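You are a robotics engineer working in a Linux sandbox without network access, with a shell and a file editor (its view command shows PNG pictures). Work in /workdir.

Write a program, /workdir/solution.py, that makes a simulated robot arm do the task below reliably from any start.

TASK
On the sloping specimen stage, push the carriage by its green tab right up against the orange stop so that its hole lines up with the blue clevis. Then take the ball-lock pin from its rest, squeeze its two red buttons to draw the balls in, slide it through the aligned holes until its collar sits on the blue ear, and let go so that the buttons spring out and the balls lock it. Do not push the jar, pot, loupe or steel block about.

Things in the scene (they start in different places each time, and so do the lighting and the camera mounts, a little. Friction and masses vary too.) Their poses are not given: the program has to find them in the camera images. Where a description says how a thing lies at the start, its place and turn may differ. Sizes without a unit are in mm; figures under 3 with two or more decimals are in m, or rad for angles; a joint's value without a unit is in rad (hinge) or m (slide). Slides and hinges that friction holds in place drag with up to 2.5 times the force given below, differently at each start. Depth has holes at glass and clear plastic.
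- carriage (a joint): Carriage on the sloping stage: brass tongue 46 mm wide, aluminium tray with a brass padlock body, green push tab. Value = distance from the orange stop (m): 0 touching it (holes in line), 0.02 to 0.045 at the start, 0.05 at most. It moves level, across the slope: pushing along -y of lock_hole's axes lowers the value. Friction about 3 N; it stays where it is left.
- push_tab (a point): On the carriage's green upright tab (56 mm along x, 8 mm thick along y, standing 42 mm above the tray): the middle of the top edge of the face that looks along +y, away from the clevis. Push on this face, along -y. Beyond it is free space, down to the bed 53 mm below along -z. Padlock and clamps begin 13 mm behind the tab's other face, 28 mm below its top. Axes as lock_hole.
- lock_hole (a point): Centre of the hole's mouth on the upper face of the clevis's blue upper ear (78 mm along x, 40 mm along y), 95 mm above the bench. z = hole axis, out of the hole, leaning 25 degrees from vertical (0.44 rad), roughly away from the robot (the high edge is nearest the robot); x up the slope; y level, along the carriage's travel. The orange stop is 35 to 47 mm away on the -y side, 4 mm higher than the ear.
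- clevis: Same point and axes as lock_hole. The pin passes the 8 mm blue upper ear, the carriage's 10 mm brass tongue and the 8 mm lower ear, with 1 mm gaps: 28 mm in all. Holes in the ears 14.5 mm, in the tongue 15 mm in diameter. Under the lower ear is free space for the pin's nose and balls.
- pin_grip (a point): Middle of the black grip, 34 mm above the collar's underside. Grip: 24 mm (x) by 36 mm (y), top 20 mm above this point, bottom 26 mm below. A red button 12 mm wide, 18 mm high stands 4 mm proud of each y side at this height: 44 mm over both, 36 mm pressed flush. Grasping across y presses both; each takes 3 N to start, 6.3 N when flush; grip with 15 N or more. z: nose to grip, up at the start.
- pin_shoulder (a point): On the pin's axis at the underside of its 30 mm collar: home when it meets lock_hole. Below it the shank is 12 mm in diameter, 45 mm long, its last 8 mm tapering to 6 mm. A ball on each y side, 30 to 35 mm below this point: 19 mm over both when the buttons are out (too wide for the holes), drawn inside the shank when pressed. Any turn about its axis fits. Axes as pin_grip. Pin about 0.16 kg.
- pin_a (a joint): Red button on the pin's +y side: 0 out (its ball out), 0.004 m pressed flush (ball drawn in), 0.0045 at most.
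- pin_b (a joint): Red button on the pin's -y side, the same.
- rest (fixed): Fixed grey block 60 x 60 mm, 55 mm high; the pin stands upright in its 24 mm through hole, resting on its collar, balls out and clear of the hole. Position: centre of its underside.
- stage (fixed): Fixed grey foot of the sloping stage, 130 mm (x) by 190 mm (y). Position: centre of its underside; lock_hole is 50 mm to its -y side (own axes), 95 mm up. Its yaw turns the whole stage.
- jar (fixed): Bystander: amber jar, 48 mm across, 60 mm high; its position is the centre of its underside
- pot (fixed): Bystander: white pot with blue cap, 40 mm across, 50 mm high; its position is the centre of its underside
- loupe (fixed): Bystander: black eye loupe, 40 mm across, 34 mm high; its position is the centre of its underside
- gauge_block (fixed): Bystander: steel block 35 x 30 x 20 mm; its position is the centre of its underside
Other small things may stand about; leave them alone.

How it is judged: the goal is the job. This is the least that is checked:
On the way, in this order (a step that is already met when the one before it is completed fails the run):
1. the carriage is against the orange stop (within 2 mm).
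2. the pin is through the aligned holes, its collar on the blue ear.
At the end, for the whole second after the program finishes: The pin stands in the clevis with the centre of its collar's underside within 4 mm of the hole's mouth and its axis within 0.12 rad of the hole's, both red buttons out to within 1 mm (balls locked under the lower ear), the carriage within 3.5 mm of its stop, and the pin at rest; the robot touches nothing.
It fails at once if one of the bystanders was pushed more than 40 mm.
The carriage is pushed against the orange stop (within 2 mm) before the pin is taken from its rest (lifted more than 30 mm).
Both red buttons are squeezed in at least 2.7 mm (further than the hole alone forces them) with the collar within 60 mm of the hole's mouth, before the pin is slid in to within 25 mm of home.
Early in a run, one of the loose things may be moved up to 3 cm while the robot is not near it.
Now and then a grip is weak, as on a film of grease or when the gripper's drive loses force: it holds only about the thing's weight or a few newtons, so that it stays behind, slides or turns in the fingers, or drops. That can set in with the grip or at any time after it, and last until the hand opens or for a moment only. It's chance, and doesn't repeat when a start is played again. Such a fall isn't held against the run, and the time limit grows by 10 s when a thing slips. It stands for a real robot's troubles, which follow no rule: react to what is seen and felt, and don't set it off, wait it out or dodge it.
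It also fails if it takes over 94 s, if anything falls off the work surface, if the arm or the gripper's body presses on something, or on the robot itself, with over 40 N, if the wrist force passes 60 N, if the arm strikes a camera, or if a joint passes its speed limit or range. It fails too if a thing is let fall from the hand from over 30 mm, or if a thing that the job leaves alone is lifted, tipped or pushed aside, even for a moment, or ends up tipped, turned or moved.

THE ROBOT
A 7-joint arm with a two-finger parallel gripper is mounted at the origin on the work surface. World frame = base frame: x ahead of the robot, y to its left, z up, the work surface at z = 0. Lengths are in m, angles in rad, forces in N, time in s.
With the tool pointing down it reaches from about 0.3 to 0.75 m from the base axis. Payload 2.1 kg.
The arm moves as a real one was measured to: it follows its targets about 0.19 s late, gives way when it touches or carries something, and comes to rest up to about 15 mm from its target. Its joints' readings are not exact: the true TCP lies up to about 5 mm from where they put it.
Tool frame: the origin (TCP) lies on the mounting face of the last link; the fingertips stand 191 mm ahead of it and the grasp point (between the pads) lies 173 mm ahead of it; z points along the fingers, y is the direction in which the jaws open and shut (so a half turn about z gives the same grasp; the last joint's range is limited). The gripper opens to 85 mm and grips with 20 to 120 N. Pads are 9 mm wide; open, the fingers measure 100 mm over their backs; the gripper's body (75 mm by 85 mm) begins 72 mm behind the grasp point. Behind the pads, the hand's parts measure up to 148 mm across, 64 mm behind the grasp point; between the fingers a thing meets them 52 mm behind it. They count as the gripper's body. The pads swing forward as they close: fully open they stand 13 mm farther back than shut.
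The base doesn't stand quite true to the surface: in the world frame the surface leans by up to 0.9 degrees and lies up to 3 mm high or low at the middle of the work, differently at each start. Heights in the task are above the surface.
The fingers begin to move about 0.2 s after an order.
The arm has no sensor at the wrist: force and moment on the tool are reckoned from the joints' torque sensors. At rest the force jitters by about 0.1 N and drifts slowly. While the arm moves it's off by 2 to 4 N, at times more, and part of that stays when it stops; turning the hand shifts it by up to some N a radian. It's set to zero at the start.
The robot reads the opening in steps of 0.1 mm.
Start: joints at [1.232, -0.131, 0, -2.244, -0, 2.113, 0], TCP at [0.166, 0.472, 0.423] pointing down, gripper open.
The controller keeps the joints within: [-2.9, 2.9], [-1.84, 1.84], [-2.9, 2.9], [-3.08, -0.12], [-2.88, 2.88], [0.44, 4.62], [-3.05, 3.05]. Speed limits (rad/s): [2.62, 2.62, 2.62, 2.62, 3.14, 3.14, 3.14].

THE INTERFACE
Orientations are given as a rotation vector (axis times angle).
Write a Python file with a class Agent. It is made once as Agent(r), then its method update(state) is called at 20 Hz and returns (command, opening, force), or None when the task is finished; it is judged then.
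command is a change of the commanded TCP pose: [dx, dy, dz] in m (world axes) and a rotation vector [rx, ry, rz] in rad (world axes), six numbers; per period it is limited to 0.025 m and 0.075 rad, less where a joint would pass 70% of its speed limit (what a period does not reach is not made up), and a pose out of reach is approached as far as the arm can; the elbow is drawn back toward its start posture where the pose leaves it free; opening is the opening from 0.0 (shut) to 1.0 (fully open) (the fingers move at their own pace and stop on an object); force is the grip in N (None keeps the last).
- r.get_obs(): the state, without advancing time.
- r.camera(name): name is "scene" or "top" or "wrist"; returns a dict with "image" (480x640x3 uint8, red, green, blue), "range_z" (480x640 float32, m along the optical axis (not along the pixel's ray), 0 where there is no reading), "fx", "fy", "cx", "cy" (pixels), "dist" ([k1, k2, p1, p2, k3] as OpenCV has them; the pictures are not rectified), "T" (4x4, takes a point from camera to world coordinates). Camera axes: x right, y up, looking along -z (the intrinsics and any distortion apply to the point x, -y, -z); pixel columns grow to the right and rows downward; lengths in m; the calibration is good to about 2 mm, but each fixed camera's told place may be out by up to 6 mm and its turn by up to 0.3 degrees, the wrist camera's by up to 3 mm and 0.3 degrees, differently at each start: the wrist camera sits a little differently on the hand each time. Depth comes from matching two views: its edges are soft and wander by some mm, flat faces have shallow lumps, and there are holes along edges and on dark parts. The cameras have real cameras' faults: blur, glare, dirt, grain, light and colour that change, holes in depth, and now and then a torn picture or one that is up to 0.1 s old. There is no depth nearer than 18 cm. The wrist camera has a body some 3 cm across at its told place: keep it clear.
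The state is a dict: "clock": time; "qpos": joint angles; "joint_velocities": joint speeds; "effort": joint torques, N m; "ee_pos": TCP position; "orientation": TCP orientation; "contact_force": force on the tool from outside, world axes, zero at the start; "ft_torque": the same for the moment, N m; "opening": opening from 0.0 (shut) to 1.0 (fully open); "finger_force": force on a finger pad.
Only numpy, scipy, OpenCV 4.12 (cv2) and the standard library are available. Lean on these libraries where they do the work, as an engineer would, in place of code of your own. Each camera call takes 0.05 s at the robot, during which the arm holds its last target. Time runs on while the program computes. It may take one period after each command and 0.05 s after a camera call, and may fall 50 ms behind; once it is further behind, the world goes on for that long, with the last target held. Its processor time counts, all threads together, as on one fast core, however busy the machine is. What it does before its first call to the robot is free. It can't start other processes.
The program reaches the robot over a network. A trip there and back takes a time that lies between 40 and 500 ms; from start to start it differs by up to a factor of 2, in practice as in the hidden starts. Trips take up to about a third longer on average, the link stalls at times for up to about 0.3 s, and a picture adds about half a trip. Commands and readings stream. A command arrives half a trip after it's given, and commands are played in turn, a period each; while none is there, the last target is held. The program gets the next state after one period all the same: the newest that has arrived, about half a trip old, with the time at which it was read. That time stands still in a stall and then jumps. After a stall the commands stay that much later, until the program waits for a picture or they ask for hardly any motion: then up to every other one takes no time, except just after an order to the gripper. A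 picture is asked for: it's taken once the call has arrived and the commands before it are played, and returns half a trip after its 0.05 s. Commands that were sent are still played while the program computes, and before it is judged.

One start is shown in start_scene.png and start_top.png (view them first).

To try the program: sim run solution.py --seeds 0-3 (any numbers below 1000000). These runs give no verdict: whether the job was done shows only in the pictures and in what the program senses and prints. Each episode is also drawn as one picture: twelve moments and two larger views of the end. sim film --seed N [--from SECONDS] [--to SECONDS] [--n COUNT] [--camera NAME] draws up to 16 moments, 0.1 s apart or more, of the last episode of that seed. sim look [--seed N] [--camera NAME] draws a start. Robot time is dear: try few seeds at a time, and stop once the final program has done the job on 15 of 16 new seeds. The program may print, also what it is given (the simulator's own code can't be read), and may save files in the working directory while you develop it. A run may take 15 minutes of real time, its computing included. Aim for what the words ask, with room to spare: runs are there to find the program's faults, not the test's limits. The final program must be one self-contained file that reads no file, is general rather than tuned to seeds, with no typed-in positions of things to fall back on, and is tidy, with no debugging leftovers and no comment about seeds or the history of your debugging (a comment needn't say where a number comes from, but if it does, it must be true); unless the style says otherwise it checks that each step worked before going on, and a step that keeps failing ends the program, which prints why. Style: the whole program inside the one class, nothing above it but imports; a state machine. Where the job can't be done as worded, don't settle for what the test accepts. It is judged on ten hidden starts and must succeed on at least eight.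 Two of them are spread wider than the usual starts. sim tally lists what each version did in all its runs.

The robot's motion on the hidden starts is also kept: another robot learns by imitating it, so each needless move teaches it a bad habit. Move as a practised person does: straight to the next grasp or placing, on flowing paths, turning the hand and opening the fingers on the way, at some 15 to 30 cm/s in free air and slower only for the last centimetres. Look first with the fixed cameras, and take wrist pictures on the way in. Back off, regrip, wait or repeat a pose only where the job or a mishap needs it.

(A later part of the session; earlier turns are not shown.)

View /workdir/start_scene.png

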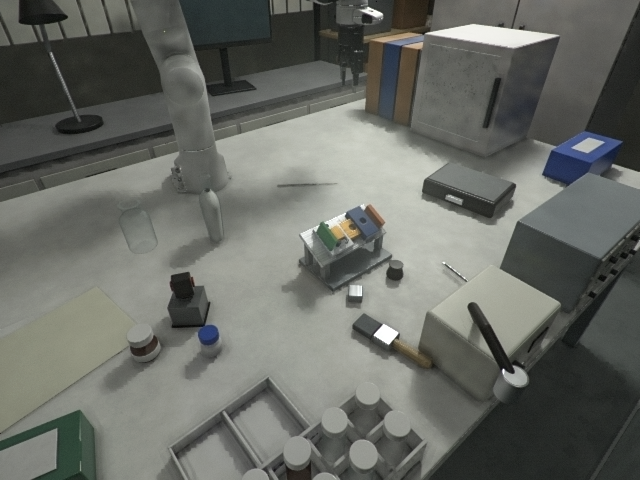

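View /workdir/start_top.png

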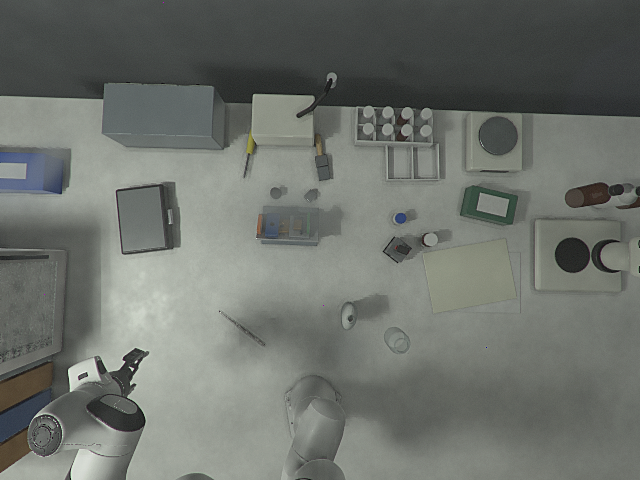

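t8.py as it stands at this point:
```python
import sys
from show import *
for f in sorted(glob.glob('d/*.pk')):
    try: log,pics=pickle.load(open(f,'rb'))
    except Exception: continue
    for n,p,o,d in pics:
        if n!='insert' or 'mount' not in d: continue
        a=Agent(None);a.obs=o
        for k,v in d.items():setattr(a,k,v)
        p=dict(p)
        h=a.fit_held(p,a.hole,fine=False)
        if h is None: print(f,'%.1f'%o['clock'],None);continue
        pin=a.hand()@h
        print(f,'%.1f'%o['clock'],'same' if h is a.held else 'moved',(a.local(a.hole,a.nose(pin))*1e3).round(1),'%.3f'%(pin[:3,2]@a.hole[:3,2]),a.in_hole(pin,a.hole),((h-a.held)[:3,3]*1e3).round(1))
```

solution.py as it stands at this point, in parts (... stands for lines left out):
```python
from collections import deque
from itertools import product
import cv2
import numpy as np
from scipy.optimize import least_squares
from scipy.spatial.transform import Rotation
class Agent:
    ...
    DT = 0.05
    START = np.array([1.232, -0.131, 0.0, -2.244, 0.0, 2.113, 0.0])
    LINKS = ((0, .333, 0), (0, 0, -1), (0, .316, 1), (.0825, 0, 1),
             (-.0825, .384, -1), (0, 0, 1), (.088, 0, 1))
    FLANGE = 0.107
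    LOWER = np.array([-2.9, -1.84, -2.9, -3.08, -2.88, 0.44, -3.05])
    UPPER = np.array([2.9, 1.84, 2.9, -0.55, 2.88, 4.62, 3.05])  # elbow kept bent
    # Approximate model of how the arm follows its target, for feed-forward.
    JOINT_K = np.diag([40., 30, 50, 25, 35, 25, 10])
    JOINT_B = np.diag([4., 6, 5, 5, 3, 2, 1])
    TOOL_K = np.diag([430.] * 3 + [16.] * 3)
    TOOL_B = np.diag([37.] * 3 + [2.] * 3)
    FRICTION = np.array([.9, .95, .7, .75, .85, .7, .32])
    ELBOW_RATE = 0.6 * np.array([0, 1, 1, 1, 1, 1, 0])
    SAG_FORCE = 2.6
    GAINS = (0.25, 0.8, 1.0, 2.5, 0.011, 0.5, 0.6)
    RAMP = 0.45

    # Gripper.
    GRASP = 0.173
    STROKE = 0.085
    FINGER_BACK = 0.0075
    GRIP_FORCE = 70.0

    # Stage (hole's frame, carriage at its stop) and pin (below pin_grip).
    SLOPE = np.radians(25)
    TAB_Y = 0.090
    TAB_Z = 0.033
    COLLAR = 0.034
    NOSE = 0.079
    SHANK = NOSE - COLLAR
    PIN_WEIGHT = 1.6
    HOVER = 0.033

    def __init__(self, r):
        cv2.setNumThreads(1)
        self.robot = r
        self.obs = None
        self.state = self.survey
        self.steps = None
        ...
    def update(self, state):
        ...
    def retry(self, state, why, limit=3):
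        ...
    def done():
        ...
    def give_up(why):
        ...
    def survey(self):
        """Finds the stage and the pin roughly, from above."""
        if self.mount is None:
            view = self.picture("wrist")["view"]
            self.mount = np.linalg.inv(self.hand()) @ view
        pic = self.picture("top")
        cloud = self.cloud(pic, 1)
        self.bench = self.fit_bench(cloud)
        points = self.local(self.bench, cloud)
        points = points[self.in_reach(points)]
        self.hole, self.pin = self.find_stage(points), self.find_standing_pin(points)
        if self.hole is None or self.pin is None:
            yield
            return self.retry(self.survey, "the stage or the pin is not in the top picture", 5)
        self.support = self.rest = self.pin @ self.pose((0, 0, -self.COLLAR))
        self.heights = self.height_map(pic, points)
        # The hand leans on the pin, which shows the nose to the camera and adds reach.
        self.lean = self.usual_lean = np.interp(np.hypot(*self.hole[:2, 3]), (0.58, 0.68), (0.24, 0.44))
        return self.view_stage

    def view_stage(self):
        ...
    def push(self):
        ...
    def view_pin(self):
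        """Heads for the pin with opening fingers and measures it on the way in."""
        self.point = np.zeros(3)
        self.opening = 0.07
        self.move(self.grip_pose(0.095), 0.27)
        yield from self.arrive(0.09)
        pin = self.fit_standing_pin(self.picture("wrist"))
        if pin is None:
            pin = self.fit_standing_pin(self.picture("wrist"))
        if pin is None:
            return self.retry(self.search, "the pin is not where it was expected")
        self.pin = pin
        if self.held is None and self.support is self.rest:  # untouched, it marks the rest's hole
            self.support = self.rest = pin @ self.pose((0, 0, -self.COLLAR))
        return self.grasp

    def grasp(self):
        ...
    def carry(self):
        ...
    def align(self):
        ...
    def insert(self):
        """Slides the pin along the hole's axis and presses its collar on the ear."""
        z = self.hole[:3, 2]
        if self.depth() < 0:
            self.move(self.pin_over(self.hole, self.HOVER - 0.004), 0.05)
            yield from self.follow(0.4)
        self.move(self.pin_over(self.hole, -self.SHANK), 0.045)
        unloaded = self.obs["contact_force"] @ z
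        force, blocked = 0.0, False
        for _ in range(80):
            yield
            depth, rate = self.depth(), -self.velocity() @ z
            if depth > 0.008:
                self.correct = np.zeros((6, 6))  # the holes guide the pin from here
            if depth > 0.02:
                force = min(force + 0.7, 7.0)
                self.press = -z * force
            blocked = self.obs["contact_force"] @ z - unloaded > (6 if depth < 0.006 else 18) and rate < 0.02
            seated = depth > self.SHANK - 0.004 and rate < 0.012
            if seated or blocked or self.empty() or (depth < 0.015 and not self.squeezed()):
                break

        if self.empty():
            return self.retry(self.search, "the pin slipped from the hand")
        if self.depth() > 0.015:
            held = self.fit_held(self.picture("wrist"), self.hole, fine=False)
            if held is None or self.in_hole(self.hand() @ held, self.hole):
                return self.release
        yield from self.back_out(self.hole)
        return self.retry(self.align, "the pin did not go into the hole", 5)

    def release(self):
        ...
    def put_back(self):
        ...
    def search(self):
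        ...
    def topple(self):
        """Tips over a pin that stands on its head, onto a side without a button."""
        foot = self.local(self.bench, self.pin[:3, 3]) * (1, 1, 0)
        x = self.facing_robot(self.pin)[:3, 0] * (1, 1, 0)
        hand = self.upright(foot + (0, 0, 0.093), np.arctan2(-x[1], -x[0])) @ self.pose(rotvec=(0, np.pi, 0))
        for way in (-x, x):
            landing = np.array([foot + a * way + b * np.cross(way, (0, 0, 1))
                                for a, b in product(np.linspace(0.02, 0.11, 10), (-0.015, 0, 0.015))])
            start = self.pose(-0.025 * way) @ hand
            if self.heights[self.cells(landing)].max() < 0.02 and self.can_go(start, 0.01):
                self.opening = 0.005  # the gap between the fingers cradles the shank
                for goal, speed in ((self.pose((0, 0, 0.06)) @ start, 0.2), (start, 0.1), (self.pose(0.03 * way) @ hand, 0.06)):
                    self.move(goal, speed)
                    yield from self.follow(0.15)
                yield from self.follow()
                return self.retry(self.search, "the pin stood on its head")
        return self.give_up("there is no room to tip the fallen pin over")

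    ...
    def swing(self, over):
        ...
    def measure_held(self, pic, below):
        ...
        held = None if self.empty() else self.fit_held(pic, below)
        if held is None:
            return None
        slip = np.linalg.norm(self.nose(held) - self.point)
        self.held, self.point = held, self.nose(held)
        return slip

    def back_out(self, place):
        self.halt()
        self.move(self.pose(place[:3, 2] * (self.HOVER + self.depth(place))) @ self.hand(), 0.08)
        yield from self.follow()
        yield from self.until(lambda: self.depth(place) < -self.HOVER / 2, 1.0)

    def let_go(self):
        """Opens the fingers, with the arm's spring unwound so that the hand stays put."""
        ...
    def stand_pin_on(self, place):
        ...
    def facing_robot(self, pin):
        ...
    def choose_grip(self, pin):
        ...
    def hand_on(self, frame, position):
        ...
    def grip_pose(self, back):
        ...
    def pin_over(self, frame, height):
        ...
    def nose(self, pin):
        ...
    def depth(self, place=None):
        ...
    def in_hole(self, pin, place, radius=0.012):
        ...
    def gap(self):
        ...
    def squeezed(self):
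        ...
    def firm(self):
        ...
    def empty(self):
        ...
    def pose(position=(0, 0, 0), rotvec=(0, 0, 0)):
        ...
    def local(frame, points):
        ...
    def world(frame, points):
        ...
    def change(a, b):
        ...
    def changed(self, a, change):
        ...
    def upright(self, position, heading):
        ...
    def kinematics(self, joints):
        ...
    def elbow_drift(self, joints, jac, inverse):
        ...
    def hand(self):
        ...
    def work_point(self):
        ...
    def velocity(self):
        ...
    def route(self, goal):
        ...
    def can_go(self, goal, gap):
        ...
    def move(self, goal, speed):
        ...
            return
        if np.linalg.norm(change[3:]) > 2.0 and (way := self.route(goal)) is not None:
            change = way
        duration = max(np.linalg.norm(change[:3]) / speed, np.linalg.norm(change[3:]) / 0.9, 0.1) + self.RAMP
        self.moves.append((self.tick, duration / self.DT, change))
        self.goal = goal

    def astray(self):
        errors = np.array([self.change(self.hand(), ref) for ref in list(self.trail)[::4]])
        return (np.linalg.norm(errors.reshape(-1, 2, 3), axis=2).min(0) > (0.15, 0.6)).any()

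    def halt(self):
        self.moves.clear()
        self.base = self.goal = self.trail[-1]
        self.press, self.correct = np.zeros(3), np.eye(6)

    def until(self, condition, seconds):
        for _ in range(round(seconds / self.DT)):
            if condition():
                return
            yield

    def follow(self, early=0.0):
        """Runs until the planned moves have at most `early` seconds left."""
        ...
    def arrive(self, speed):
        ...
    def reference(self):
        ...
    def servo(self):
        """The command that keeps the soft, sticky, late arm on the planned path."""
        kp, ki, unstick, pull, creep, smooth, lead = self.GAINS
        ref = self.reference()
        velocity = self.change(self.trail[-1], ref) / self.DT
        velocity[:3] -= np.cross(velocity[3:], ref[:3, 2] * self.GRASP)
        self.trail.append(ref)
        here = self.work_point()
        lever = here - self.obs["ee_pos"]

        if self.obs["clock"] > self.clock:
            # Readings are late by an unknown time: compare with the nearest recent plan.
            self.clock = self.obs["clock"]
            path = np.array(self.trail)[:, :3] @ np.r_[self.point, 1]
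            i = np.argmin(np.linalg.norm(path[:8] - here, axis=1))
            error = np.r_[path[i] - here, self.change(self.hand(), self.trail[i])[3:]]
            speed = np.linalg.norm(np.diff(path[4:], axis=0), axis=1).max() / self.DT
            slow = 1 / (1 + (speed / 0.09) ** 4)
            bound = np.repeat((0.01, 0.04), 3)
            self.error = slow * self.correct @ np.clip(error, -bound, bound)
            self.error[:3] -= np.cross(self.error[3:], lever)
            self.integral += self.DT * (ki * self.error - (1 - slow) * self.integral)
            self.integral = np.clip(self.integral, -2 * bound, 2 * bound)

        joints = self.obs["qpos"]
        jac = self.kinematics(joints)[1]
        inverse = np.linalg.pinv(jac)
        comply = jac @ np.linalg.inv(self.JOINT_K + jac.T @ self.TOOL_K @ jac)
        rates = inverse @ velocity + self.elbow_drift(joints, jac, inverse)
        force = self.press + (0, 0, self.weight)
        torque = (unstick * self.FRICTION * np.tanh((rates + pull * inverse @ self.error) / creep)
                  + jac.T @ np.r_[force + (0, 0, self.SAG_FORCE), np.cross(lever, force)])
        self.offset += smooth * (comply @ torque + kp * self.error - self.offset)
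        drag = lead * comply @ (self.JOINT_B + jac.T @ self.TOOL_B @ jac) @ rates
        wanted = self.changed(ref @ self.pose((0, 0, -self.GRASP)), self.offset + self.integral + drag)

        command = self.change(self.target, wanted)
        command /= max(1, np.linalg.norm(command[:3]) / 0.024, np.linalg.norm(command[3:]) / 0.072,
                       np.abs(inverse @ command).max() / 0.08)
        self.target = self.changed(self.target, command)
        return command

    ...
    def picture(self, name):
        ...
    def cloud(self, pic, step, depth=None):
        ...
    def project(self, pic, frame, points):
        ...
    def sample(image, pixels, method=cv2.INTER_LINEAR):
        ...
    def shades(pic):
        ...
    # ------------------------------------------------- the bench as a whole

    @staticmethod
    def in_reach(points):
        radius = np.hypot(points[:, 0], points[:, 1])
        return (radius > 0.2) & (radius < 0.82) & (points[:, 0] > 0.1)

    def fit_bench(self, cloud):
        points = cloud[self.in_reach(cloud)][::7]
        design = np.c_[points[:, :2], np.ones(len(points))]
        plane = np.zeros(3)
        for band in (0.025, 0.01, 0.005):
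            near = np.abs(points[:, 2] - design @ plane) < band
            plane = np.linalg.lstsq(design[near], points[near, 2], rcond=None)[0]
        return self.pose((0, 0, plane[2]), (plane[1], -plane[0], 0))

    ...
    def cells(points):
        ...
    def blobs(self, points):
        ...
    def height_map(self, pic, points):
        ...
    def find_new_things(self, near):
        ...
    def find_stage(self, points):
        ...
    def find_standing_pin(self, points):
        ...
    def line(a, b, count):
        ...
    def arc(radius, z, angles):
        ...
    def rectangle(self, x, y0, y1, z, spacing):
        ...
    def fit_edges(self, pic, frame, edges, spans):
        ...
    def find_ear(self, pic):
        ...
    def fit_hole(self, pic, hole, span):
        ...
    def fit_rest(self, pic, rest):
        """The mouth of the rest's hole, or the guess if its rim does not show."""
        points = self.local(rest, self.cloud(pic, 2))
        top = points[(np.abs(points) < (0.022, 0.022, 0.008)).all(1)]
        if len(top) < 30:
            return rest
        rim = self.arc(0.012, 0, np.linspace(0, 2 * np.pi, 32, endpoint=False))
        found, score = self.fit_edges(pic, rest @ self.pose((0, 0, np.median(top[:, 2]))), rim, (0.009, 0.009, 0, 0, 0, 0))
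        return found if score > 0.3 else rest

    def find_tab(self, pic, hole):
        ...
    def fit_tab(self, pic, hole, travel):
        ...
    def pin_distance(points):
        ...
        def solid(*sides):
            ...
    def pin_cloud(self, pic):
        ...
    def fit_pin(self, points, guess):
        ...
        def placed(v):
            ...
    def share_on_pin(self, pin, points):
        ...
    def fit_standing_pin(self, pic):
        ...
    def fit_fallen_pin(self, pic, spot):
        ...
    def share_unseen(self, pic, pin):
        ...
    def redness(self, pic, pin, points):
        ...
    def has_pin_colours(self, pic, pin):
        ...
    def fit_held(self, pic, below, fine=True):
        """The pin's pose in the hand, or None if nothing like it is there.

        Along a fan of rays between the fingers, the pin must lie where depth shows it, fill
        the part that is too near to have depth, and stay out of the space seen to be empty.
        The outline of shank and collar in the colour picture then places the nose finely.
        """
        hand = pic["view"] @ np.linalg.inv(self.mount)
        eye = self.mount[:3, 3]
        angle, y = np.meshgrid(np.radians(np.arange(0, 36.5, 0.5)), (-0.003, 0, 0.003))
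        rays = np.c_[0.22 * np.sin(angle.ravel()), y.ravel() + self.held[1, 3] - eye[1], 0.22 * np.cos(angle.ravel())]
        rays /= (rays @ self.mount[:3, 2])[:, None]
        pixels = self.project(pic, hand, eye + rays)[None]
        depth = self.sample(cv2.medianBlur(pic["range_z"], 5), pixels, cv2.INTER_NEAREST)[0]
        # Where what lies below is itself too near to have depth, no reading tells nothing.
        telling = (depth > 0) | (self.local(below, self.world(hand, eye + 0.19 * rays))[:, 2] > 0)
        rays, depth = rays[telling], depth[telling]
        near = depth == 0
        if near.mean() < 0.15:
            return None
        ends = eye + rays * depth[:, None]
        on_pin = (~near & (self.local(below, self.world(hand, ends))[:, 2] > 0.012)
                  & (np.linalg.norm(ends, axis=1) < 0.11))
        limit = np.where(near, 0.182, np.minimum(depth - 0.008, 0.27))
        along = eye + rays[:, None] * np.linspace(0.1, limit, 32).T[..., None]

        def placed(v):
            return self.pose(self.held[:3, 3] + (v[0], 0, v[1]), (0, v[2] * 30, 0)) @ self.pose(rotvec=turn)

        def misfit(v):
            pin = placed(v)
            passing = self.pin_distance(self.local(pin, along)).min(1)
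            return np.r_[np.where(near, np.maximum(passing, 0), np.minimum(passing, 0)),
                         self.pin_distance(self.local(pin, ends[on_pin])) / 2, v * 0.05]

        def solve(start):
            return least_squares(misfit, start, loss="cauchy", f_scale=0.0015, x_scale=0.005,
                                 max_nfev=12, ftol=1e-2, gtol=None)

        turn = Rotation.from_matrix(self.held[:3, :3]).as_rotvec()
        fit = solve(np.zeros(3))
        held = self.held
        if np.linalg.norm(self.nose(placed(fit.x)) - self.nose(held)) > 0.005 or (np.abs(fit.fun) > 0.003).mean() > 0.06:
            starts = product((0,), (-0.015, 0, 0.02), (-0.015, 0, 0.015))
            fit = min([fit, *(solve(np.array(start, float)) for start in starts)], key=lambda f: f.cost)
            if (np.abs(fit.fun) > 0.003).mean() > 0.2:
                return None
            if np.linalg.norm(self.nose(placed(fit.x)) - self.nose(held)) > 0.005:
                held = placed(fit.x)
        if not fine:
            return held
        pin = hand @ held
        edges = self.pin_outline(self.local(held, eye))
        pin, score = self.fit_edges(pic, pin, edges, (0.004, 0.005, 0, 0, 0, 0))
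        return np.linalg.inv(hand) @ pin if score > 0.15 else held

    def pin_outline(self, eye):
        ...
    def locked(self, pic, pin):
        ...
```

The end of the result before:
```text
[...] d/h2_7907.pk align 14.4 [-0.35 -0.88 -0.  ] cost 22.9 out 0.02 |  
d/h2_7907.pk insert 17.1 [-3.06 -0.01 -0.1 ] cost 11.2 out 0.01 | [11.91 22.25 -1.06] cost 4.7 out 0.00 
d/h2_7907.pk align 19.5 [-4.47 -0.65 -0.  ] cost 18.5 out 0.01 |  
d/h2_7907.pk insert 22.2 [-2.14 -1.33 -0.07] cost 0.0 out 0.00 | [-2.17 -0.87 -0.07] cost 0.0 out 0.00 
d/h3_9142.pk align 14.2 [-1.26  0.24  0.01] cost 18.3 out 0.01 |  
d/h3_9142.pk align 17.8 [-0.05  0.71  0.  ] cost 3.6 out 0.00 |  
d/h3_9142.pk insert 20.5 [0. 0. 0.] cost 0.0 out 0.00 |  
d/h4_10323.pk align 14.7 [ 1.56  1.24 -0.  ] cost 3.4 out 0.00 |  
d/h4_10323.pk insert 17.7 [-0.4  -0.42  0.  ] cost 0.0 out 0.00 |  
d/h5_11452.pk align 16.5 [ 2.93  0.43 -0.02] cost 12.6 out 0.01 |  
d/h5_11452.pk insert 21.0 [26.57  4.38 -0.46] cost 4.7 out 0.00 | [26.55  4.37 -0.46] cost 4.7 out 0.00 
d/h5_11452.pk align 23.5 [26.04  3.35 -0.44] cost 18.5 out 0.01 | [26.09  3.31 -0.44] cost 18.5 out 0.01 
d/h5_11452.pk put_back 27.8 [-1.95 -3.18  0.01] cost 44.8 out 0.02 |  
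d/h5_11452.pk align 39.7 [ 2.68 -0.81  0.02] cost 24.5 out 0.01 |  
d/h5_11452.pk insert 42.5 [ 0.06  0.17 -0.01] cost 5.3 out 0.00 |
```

```bash
cd /workdir && cp solution.py sol_before_tidy.py.bak && python3 - <<'E'
s=open('solution.py').read()
def rep(a,b,n=1):
    global s
    assert s.count(a)==n or (n==0 and s.count(a)),(a,s.count(a))
    s=s.replace(a,b)
rep("""    SAG_FORCE = 2.6
    GAINS = (0.25, 0.8, 1.0, 2.5, 0.011, 0.5, 0.6)
    RAMP = 0.45
""","""    SAG_FORCE = 2.6

    # Servo and path.
    KP, KI = 0.25, 0.8
    PULL = 2.5     # 1/s, turns a pose error into the speed that friction is offset for
    CREEP = 0.011  # rad/s, joint speed at which that offset saturates
    SMOOTH = 0.5   # low-pass share per period of the offset
    LEAD = 0.6     # share of the arm's damping that is fed forward
    RAMP = 0.45    # s, to speed up or slow down
""")
rep("        kp, ki, unstick, pull, creep, smooth, lead = self.GAINS\n","")
rep("(ki * self.error","(self.KI * self.error")
rep("(unstick * self.FRICTION * np.tanh((rates + pull * inverse @ self.error) / creep)","(self.FRICTION * np.tanh((rates + self.PULL * inverse @ self.error) / self.CREEP)")
rep("self.offset += smooth * (comply @ torque + kp * self.error","self.offset += self.SMOOTH * (comply @ torque + self.KP * self.error")
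rep("drag = lead * comply","drag = self.LEAD * comply")
rep("fit_standing_pin","fit_expected_pin",0)
rep("""    TAB_Y = 0.090
    TAB_Z = 0.033
    COLLAR = 0.034
    NOSE = 0.079
    SHANK = NOSE - COLLAR
    PIN_WEIGHT = 1.6
    HOVER = 0.033
""","""    TAB_Y = 0.090  # the tab's pushed face
    TAB_Z = 0.033  # its top
    COLLAR = 0.034
    NOSE = 0.079
    SHANK = NOSE - COLLAR
    PIN_WEIGHT = 1.6
    HOVER = 0.033  # height of the nose over a hole for the last look
""")
rep("""        if self.mount is None:
""","""        if self.mount is None:  # the wrist camera's pose on the hand, read while the arm is still
""")
rep("""        if np.linalg.norm(self.nose(placed(fit.x)) - self.nose(held)) > 0.005 or (np.abs(fit.fun) > 0.003).mean() > 0.06:
            starts = product((0,), (-0.015, 0, 0.02), (-0.015, 0, 0.015))
            fit = min([fit, *(solve(np.array(start, float)) for start in starts)], key=lambda f: f.cost)
            if (np.abs(fit.fun) > 0.003).mean() > 0.2:
                return None
            if np.linalg.norm(self.nose(placed(fit.x)) - self.nose(held)) > 0.005:
                held = placed(fit.x)
        if not fine:
""","""        if (np.abs(fit.fun) > 0.003).mean() > 0.05:  # no pose nearby explains the picture
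            starts = product((0,), (-0.015, 0, 0.02), (-0.015, 0, 0.015))
            fit = min([fit, *(solve(np.array(start, float)) for start in starts)], key=lambda f: f.cost)
            if (np.abs(fit.fun) > 0.003).mean() > 0.2:
                return None
        moved = np.linalg.norm(self.nose(placed(fit.x)) - self.nose(self.held)) > 0.005
        held = placed(fit.x) if moved else self.held
        if not fine:
""")
rep("""        fit = solve(np.zeros(3))
        held = self.held
""","""        fit = solve(np.zeros(3))
""")
rep("""            if seated or blocked or self.empty() or (depth < 0.015 and not self.squeezed()):
""","""            slipped = not self.squeezed() and (depth < 0.015 or rate < 0.005)
            if seated or blocked or slipped or self.empty():
""")
rep("""        if self.depth() > 0.015:
            held = self.fit_held(self.picture("wrist"), self.hole, fine=False)
            if held is None or self.in_hole(self.hand() @ held, self.hole):
""","""        if self.depth() > 0.015:  # the hand went down, but the pin may have slid in it
            held = self.fit_held(self.picture("wrist"), self.hole, fine=False)
            if held is None or self.in_hole(self.hand() @ held, self.hole, 0.02):
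""")
rep("""        force, blocked = 0.0, False
""","""        force = 0.0
""")
rep("""    def back_out(self, place):
""","""    def back_out(self, place):
        \"\"\"Draws the pin straight back from the hole or the rest.\"\"\"
""")
rep("""    def astray(self):
""","""    def astray(self):
        \"\"\"Whether the hand is far from every recent pose of its plan.\"\"\"
""")
rep("""                for goal, speed in ((self.pose((0, 0, 0.06)) @ start, 0.2), (start, 0.1), (self.pose(0.03 * way) @ hand, 0.06)):
""","""                above, end = self.pose((0, 0, 0.06)) @ start, self.pose(0.03 * way) @ hand
                for goal, speed in ((above, 0.2), (start, 0.1), (end, 0.06)):
""")
rep("""    def until(self, condition, seconds):
""","""    def until(self, condition, seconds):
        \"\"\"Runs until the condition holds or the time is up.\"\"\"
""")
rep("""    def fit_bench(self, cloud):
""","""    def fit_bench(self, cloud):
        \"\"\"A frame on the work surface, which leans a little in the world frame.\"\"\"
""")
open('solution.py','w').write(s)
E
python3 -m pyflakes solution.py 2>&1 | head; awk 'length>120{print FILENAME":"NR": "length}' solution.py; python3 t8.py; python3 - <<'E'
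import re
s=open('/workdir/solution.py').read()
for n in set(re.findall(r'def (\w+)',s))|set(re.findall(r'^    ([A-Z_]+) =',s,re.M)):
    if len(re.findall(r'\b'+n+r'\b',s))<2: print('unused',n)
E
```

```text
solution.py:936: 123
d/c_18707.pk 18.5 same [  0.3  -0.9 -45.3] 1.000 True [0. 0. 0.]
d/c_18708.pk 16.8 same [  1.4  -0.1 -46.1] 1.000 True [0. 0. 0.]
d/c_18709.pk 18.8 moved [  7.9  -0.1 -44.3] 0.996 True [-4.1  0.  -1.5]
d/c_19134.pk 19.6 same [  0.   -0.5 -45.5] 1.000 True [0. 0. 0.]
d/c_20503.pk 18.3 same [ -0.5   0.  -45.4] 1.000 True [0. 0. 0.]
d/e_24240.pk 16.1 same [  2.2  -0.7 -45.6] 1.000 True [0. 0. 0.]
d/e_24241.pk 16.6 same [  2.   -0.3 -45.9] 1.000 True [0. 0. 0.]
d/e_24242.pk 19.6 same [  2.1  -0.6 -46.1] 1.000 True [0. 0. 0.]
d/f1_27014.pk 25.2 same [ -0.1  -0.3 -45.6] 1.000 True [0. 0. 0.]
d/g2_1404.pk 32.2 same [ -0.1  -1.  -45. ] 1.000 True [0. 0. 0.]
d/g3_2493.pk 40.1 same [  1.3  -0.7 -43.6] 1.000 True [0. 0. 0.]
d/h1_6822.pk 31.9 same [  1.6  -1.4 -41.6] 1.000 True [0. 0. 0.]
d/h2_7907.pk 17.1 moved [  6.8  -1.7 -45. ] 0.996 True [-3.1  0.  -0. ]
d/h2_7907.pk 22.2 moved [  4.5  -1.9 -43.5] 0.998 True [-2.1  0.  -1.3]
d/h3_9142.pk 20.5 same [  0.8  -0.5 -45.6] 1.000 True [0. 0. 0.]
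d/h4_10323.pk 17.7 same [ -0.2  -0.5 -45. ] 1.000 True [0. 0. 0.]
d/h5_11452.pk 21.0 moved [  7.6  -1.9 -16.9] 0.900 False [26.6  0.   4.4]
d/h5_11452.pk 42.5 same [  0.7  -0.2 -45.9] 1.000 True [0. 0. 0.]
unused __init__
unused update
```

```bash
cd /workdir && python3 - <<'E'
s=open('solution.py').read()
a="""        found, score = self.fit_edges(pic, rest @ self.pose((0, 0, np.median(top[:, 2]))), rim, (0.009, 0.009, 0, 0, 0, 0))
"""
assert a in s
s=s.replace(a,"""        level = rest @ self.pose((0, 0, np.median(top[:, 2])))
        found, score = self.fit_edges(pic, level, rim, (0.009, 0.009, 0, 0, 0, 0))
""")
open('solution.py','w').write(s)
E
md5sum solution.py; sim run solution.py --seeds 100-103 2>&1 | tee d/final1.txt
```

```text
40b87aea8679048caac87bc8c8c8f4df  solution.py
seed 100: ran (18.85 s, 0.16 s of it while the program computed)
  peaks (forces smoothed over 0.04 s; joint_speed as a share of its limit): {'wrist_N': 11.94, 'joint_speed': 0.44}
  printed:
    Done: the pin is home and its buttons are out.
seed 101: ran (24.63 s, 0.17 s of it while the program computed)
  peaks (forces smoothed over 0.04 s; joint_speed as a share of its limit): {'wrist_N': 11.1, 'joint_speed': 0.35}
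  printed:
    Recovering: the grip went weak.
    Done: the pin is home and its buttons are out.
seed 102: ran (19.82 s, 0.14 s of it while the program computed)
  peaks (forces smoothed over 0.04 s; joint_speed as a share of its limit): {'wrist_N': 11.19, 'joint_speed': 0.51}
  printed:
    Done: the pin is home and its buttons are out.
seed 103: ran (21.99 s, 0.11 s of it while the program computed)
  peaks (forces smoothed over 0.04 s; joint_speed as a share of its limit): {'wrist_N': 13.8, 'joint_speed': 0.41}
  printed:
    Done: the pin is home and its buttons are out.
seed 100 drawn, picture: /workdir/pics/film_46_100.png
seed 101 drawn, picture: /workdir/pics/film_46_101.png
seed 102 drawn, picture: /workdir/pics/film_46_102.png
seed 103 drawn, picture: /workdir/pics/film_46_103.png
4 run
```

View /workdir/pics/film_46_101.png

View /workdir/pics/film_46_103.png

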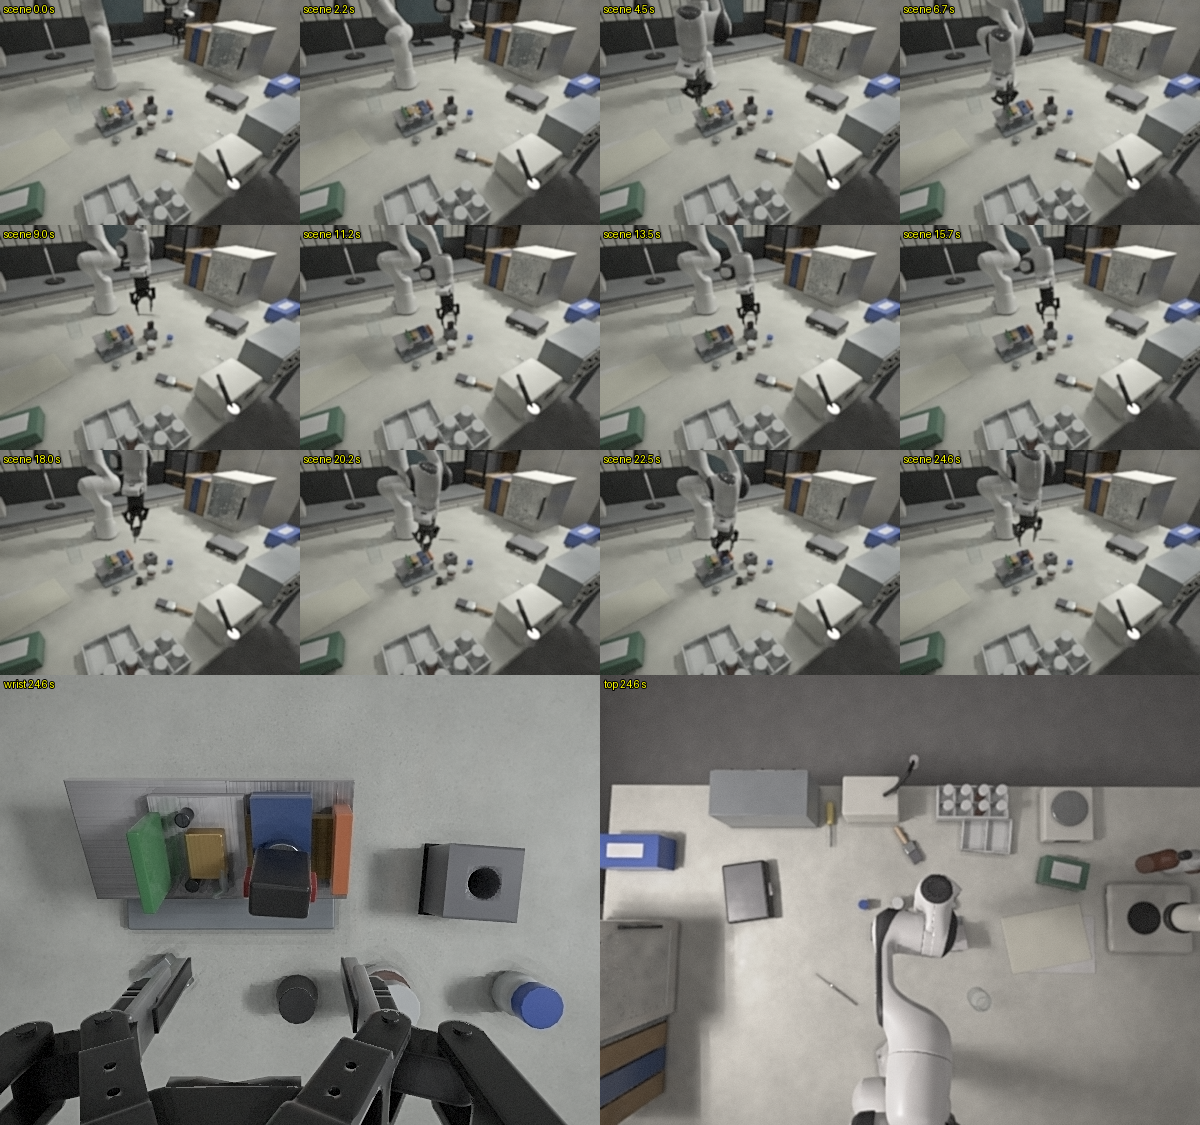

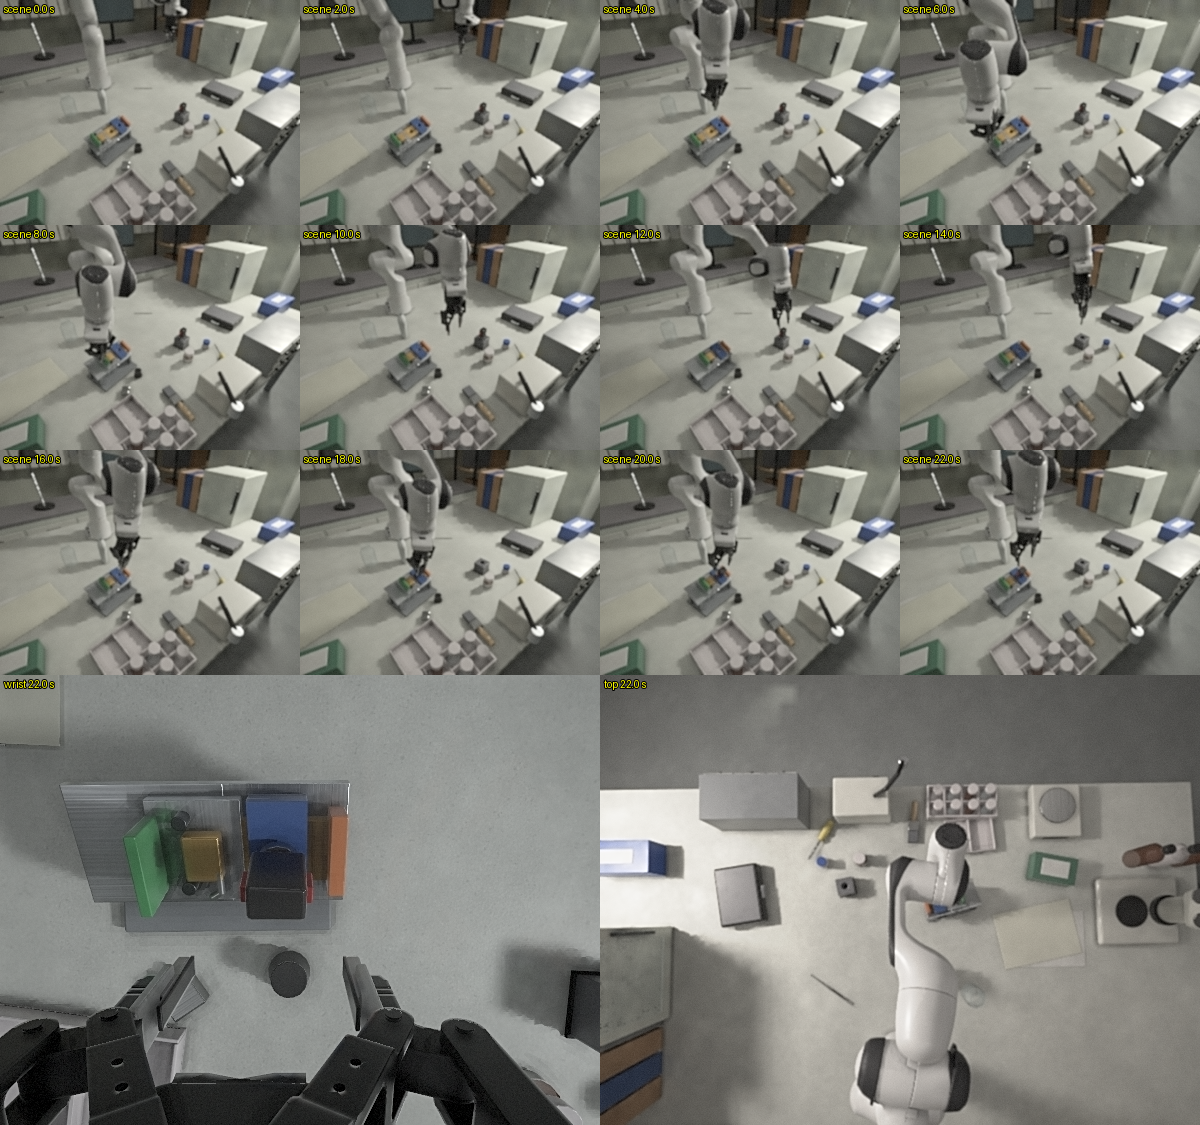

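```bash
cd /workdir && sim run solution.py --seeds 104-107 2>&1 | tee d/final2.txt
```

```text
seed 104: ran (18.47 s, 0.1 s of it while the program computed)
  peaks (forces smoothed over 0.04 s; joint_speed as a share of its limit): {'wrist_N': 11.99, 'joint_speed': 0.36}
  printed:
    Done: the pin is home and its buttons are out.
seed 105: ran (20.54 s, 0.11 s of it while the program computed)
  peaks (forces smoothed over 0.04 s; joint_speed as a share of its limit): {'wrist_N': 14.95, 'joint_speed': 0.32}
  printed:
    Done: the pin is home and its buttons are out.
seed 106: ran (22.23 s, 0.1 s of it while the program computed)
  peaks (forces smoothed over 0.04 s; joint_speed as a share of its limit): {'wrist_N': 10.86, 'joint_speed': 0.38}
  printed:
    Done: the pin is home and its buttons are out.
seed 107: ran (20.65 s, 0.13 s of it while the program computed)
  peaks (forces smoothed over 0.04 s; joint_speed as a share of its limit): {'wrist_N': 10.95, 'joint_speed': 0.27}
  printed:
    Done: the pin is home and its buttons are out.
seed 104 drawn, picture: /workdir/pics/film_50_104.png
seed 105 drawn, picture: /workdir/pics/film_50_105.png
seed 106 drawn, picture: /workdir/pics/film_50_106.png
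seed 107 drawn, picture: /workdir/pics/film_50_107.png
4 run
```

```bash
cd /workdir && sim run solution.py --seeds 108-111 2>&1 | tee d/final3.txt
```

```text
seed 108: ran (21.47 s, 0.16 s of it while the program computed)
  peaks (forces smoothed over 0.04 s; joint_speed as a share of its limit): {'wrist_N': 11.67, 'joint_speed': 0.46}
  printed:
    Done: the pin is home and its buttons are out.
seed 109: ran (22.13 s, 0.16 s of it while the program computed)
  peaks (forces smoothed over 0.04 s; joint_speed as a share of its limit): {'wrist_N': 12.09, 'joint_speed': 0.33}
  printed:
    Done: the pin is home and its buttons are out.
seed 110: ran (19.77 s, 0.17 s of it while the program computed)
  peaks (forces smoothed over 0.04 s; joint_speed as a share of its limit): {'wrist_N': 12.09, 'joint_speed': 0.4}
  printed:
    Done: the pin is home and its buttons are out.
seed 111: ran (20.71 s, 0.16 s of it while the program computed)
  peaks (forces smoothed over 0.04 s; joint_speed as a share of its limit): {'wrist_N': 10.97, 'joint_speed': 0.22}
  printed:
    Done: the pin is home and its buttons are out.
seed 108 drawn, picture: /workdir/pics/film_54_108.png
seed 109 drawn, picture: /workdir/pics/film_54_109.png
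seed 110 drawn, picture: /workdir/pics/film_54_110.png
seed 111 drawn, picture: /workdir/pics/film_54_111.png
4 run
```

```bash
cd /workdir && sim run solution.py --seeds 112-115 2>&1 | tee d/final4.txt; sim tally | tail -5; python3 - <<'E'
import cv2,glob,numpy as np
ims=[]
for s in range(100,116):
    f=sorted(glob.glob('/workdir/pics/film_*_%d.png'%s))[-1]
    im=cv2.imread(f)[760:960,100:400]
    im=cv2.resize((255*(im/255)**.7).astype(np.uint8),None,fx=1.6,fy=1.6,interpolation=cv2.INTER_CUBIC)
    cv2.putText(im,str(s),(5,25),0,.8,(0,0,255),2);ims.append(im)
cv2.imwrite('/workdir/a.png',np.vstack([np.hstack(ims[i:i+4]) for i in range(0,16,4)]))
E
```

View /workdir/a.png

```text
seed 112: ran (29.22 s, 0.09 s of it while the program computed)
  peaks (forces smoothed over 0.04 s; joint_speed as a share of its limit): {'wrist_N': 13.73, 'joint_speed': 0.56}
  printed:
    Recovering: the grip went weak.
    Done: the pin is home and its buttons are out.
seed 113: ran (18.97 s, 0.09 s of it while the program computed)
  peaks (forces smoothed over 0.04 s; joint_speed as a share of its limit): {'wrist_N': 11.91, 'joint_speed': 0.25}
  printed:
    Done: the pin is home and its buttons are out.
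seed 114: ran (19.84 s, 0.17 s of it while the program computed)
  peaks (forces smoothed over 0.04 s; joint_speed as a share of its limit): {'wrist_N': 11.51, 'joint_speed': 0.37}
  printed:
    Done: the pin is home and its buttons are out.
seed 115: ran (19.5 s, 0.22 s of it while the program computed)
  peaks (forces smoothed over 0.04 s; joint_speed as a share of its limit): {'wrist_N': 10.42, 'joint_speed': 0.4}
  printed:
    Done: the pin is home and its buttons are out.
seed 112 drawn, picture: /workdir/pics/film_58_112.png
seed 113 drawn, picture: /workdir/pics/film_58_113.png
seed 114 drawn, picture: /workdir/pics/film_58_114.png
seed 115 drawn, picture: /workdir/pics/film_58_115.png
4 run
version 13, dev.py: 1 runs, on seeds 12; peak wrist force 10 N, highest fall 0 mm, largest shift of a thing to be left alone 0 mm
version 14, dev.py: 1 runs, on seeds 13; peak wrist force 11 N, highest fall 0 mm, largest shift of a thing to be left alone 0 mm
version 15, dev.py: 1 runs, on seeds 14; peak wrist force 11 N, highest fall 0 mm, largest shift of a thing to be left alone 0 mm
version 16, dev.py: 1 runs, on seeds 15; peak wrist force 13 N, highest fall 1 mm, largest shift of a thing to be left alone 0 mm
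version 17, solution.py as it stands: 16 runs, on seeds 100-115; peak wrist force 15 N, highest fall 0 mm, largest shift of a thing to be left alone 0 mm
```

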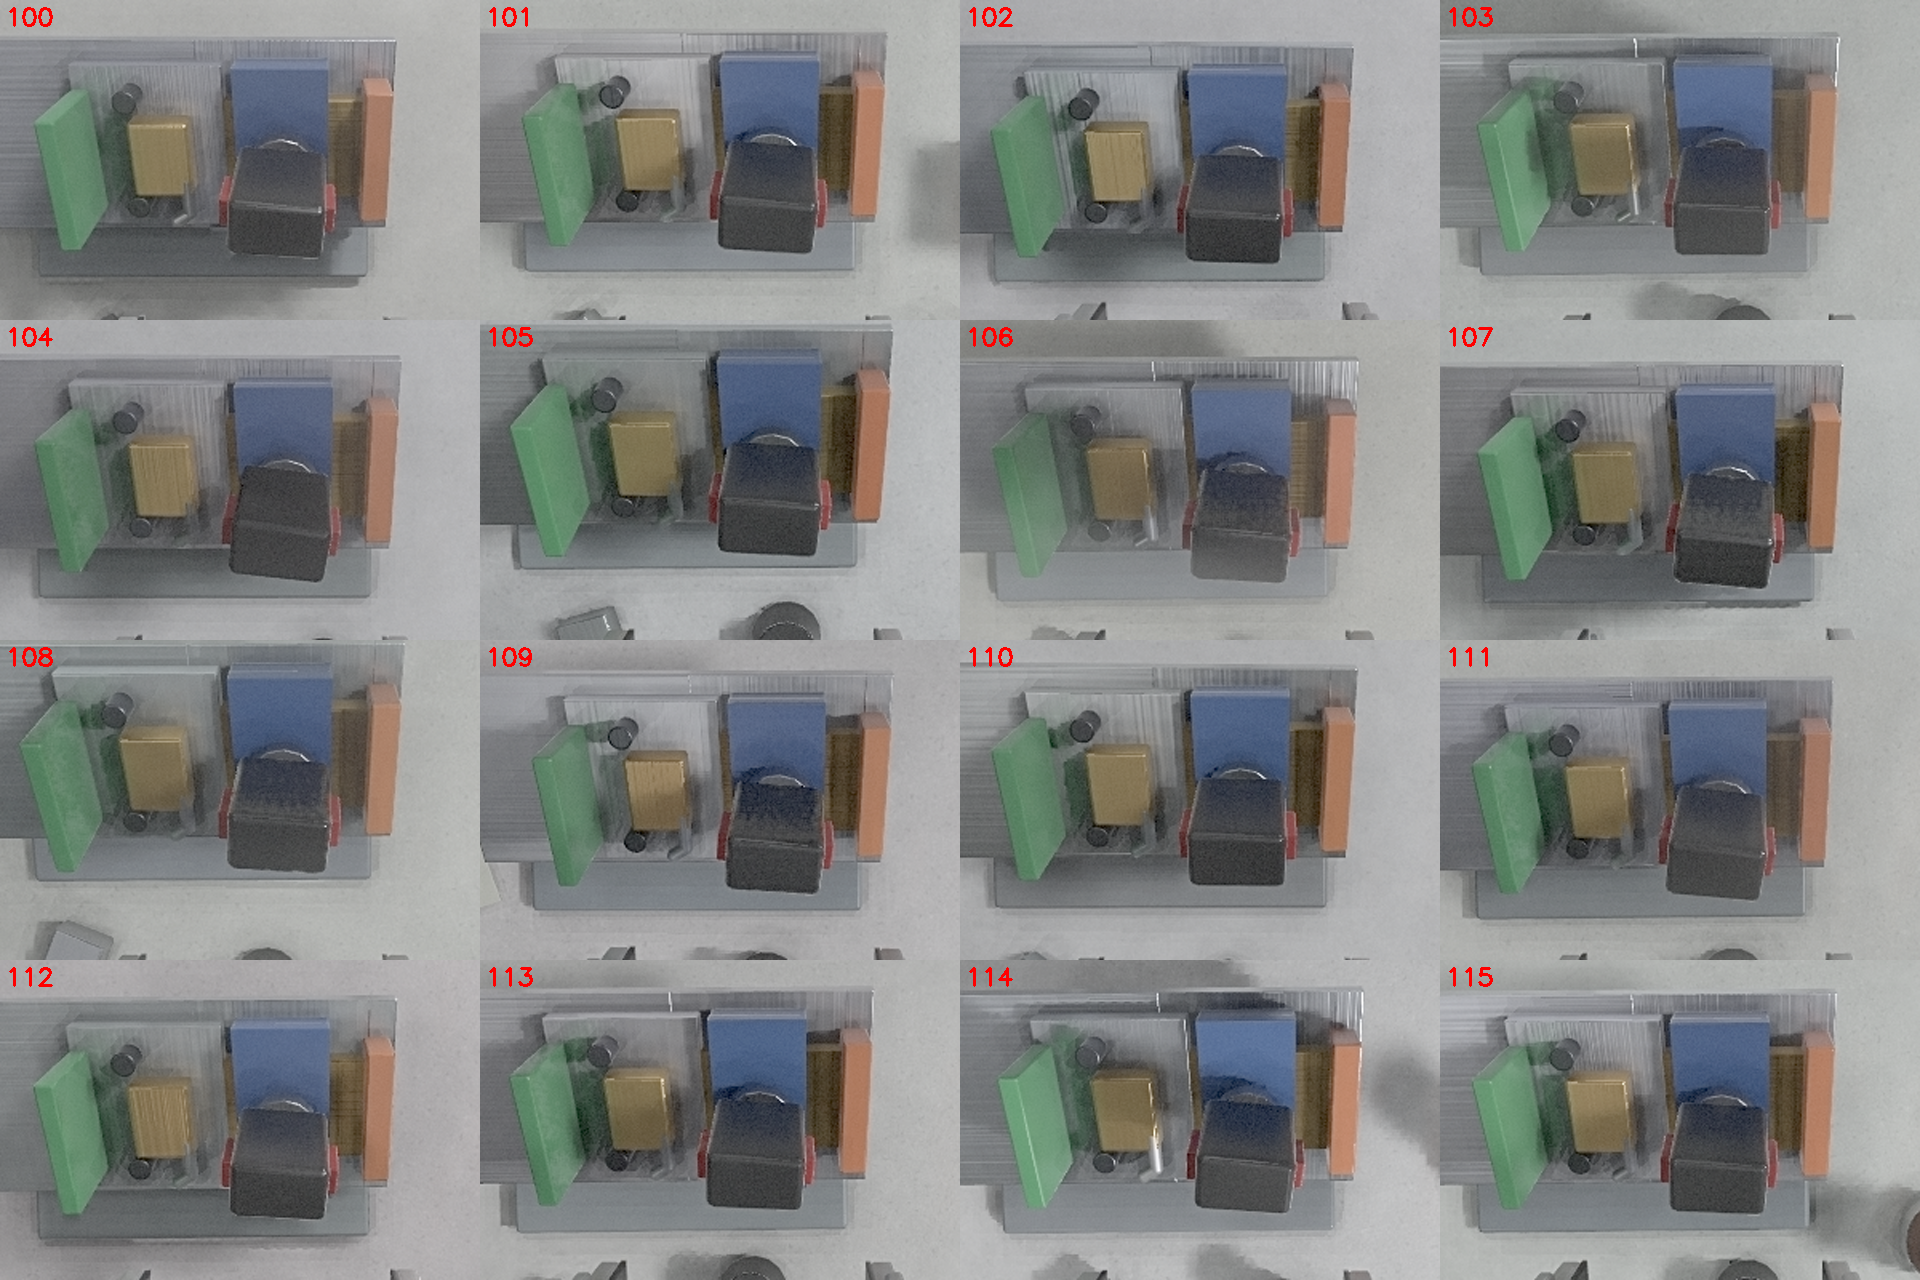

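```bash
cd /workdir && md5sum solution.py && sed -n 1,10p solution.py && grep -nE "seed|open\(|pickle|debug|TODO" solution.py; grep -n "print(" solution.py; wc -l solution.py
```

```text
40b87aea8679048caac87bc8c8c8f4df  solution.py
from collections import deque
from itertools import product

import cv2
import numpy as np
from scipy.optimize import least_squares
from scipy.spatial.transform import Rotation


class Agent:
117:        print(f"Recovering: {why}.")
122:        print("Done: the pin is home and its buttons are out.")
126:        print(f"Giving up: {why}.")
1151 solution.py
```

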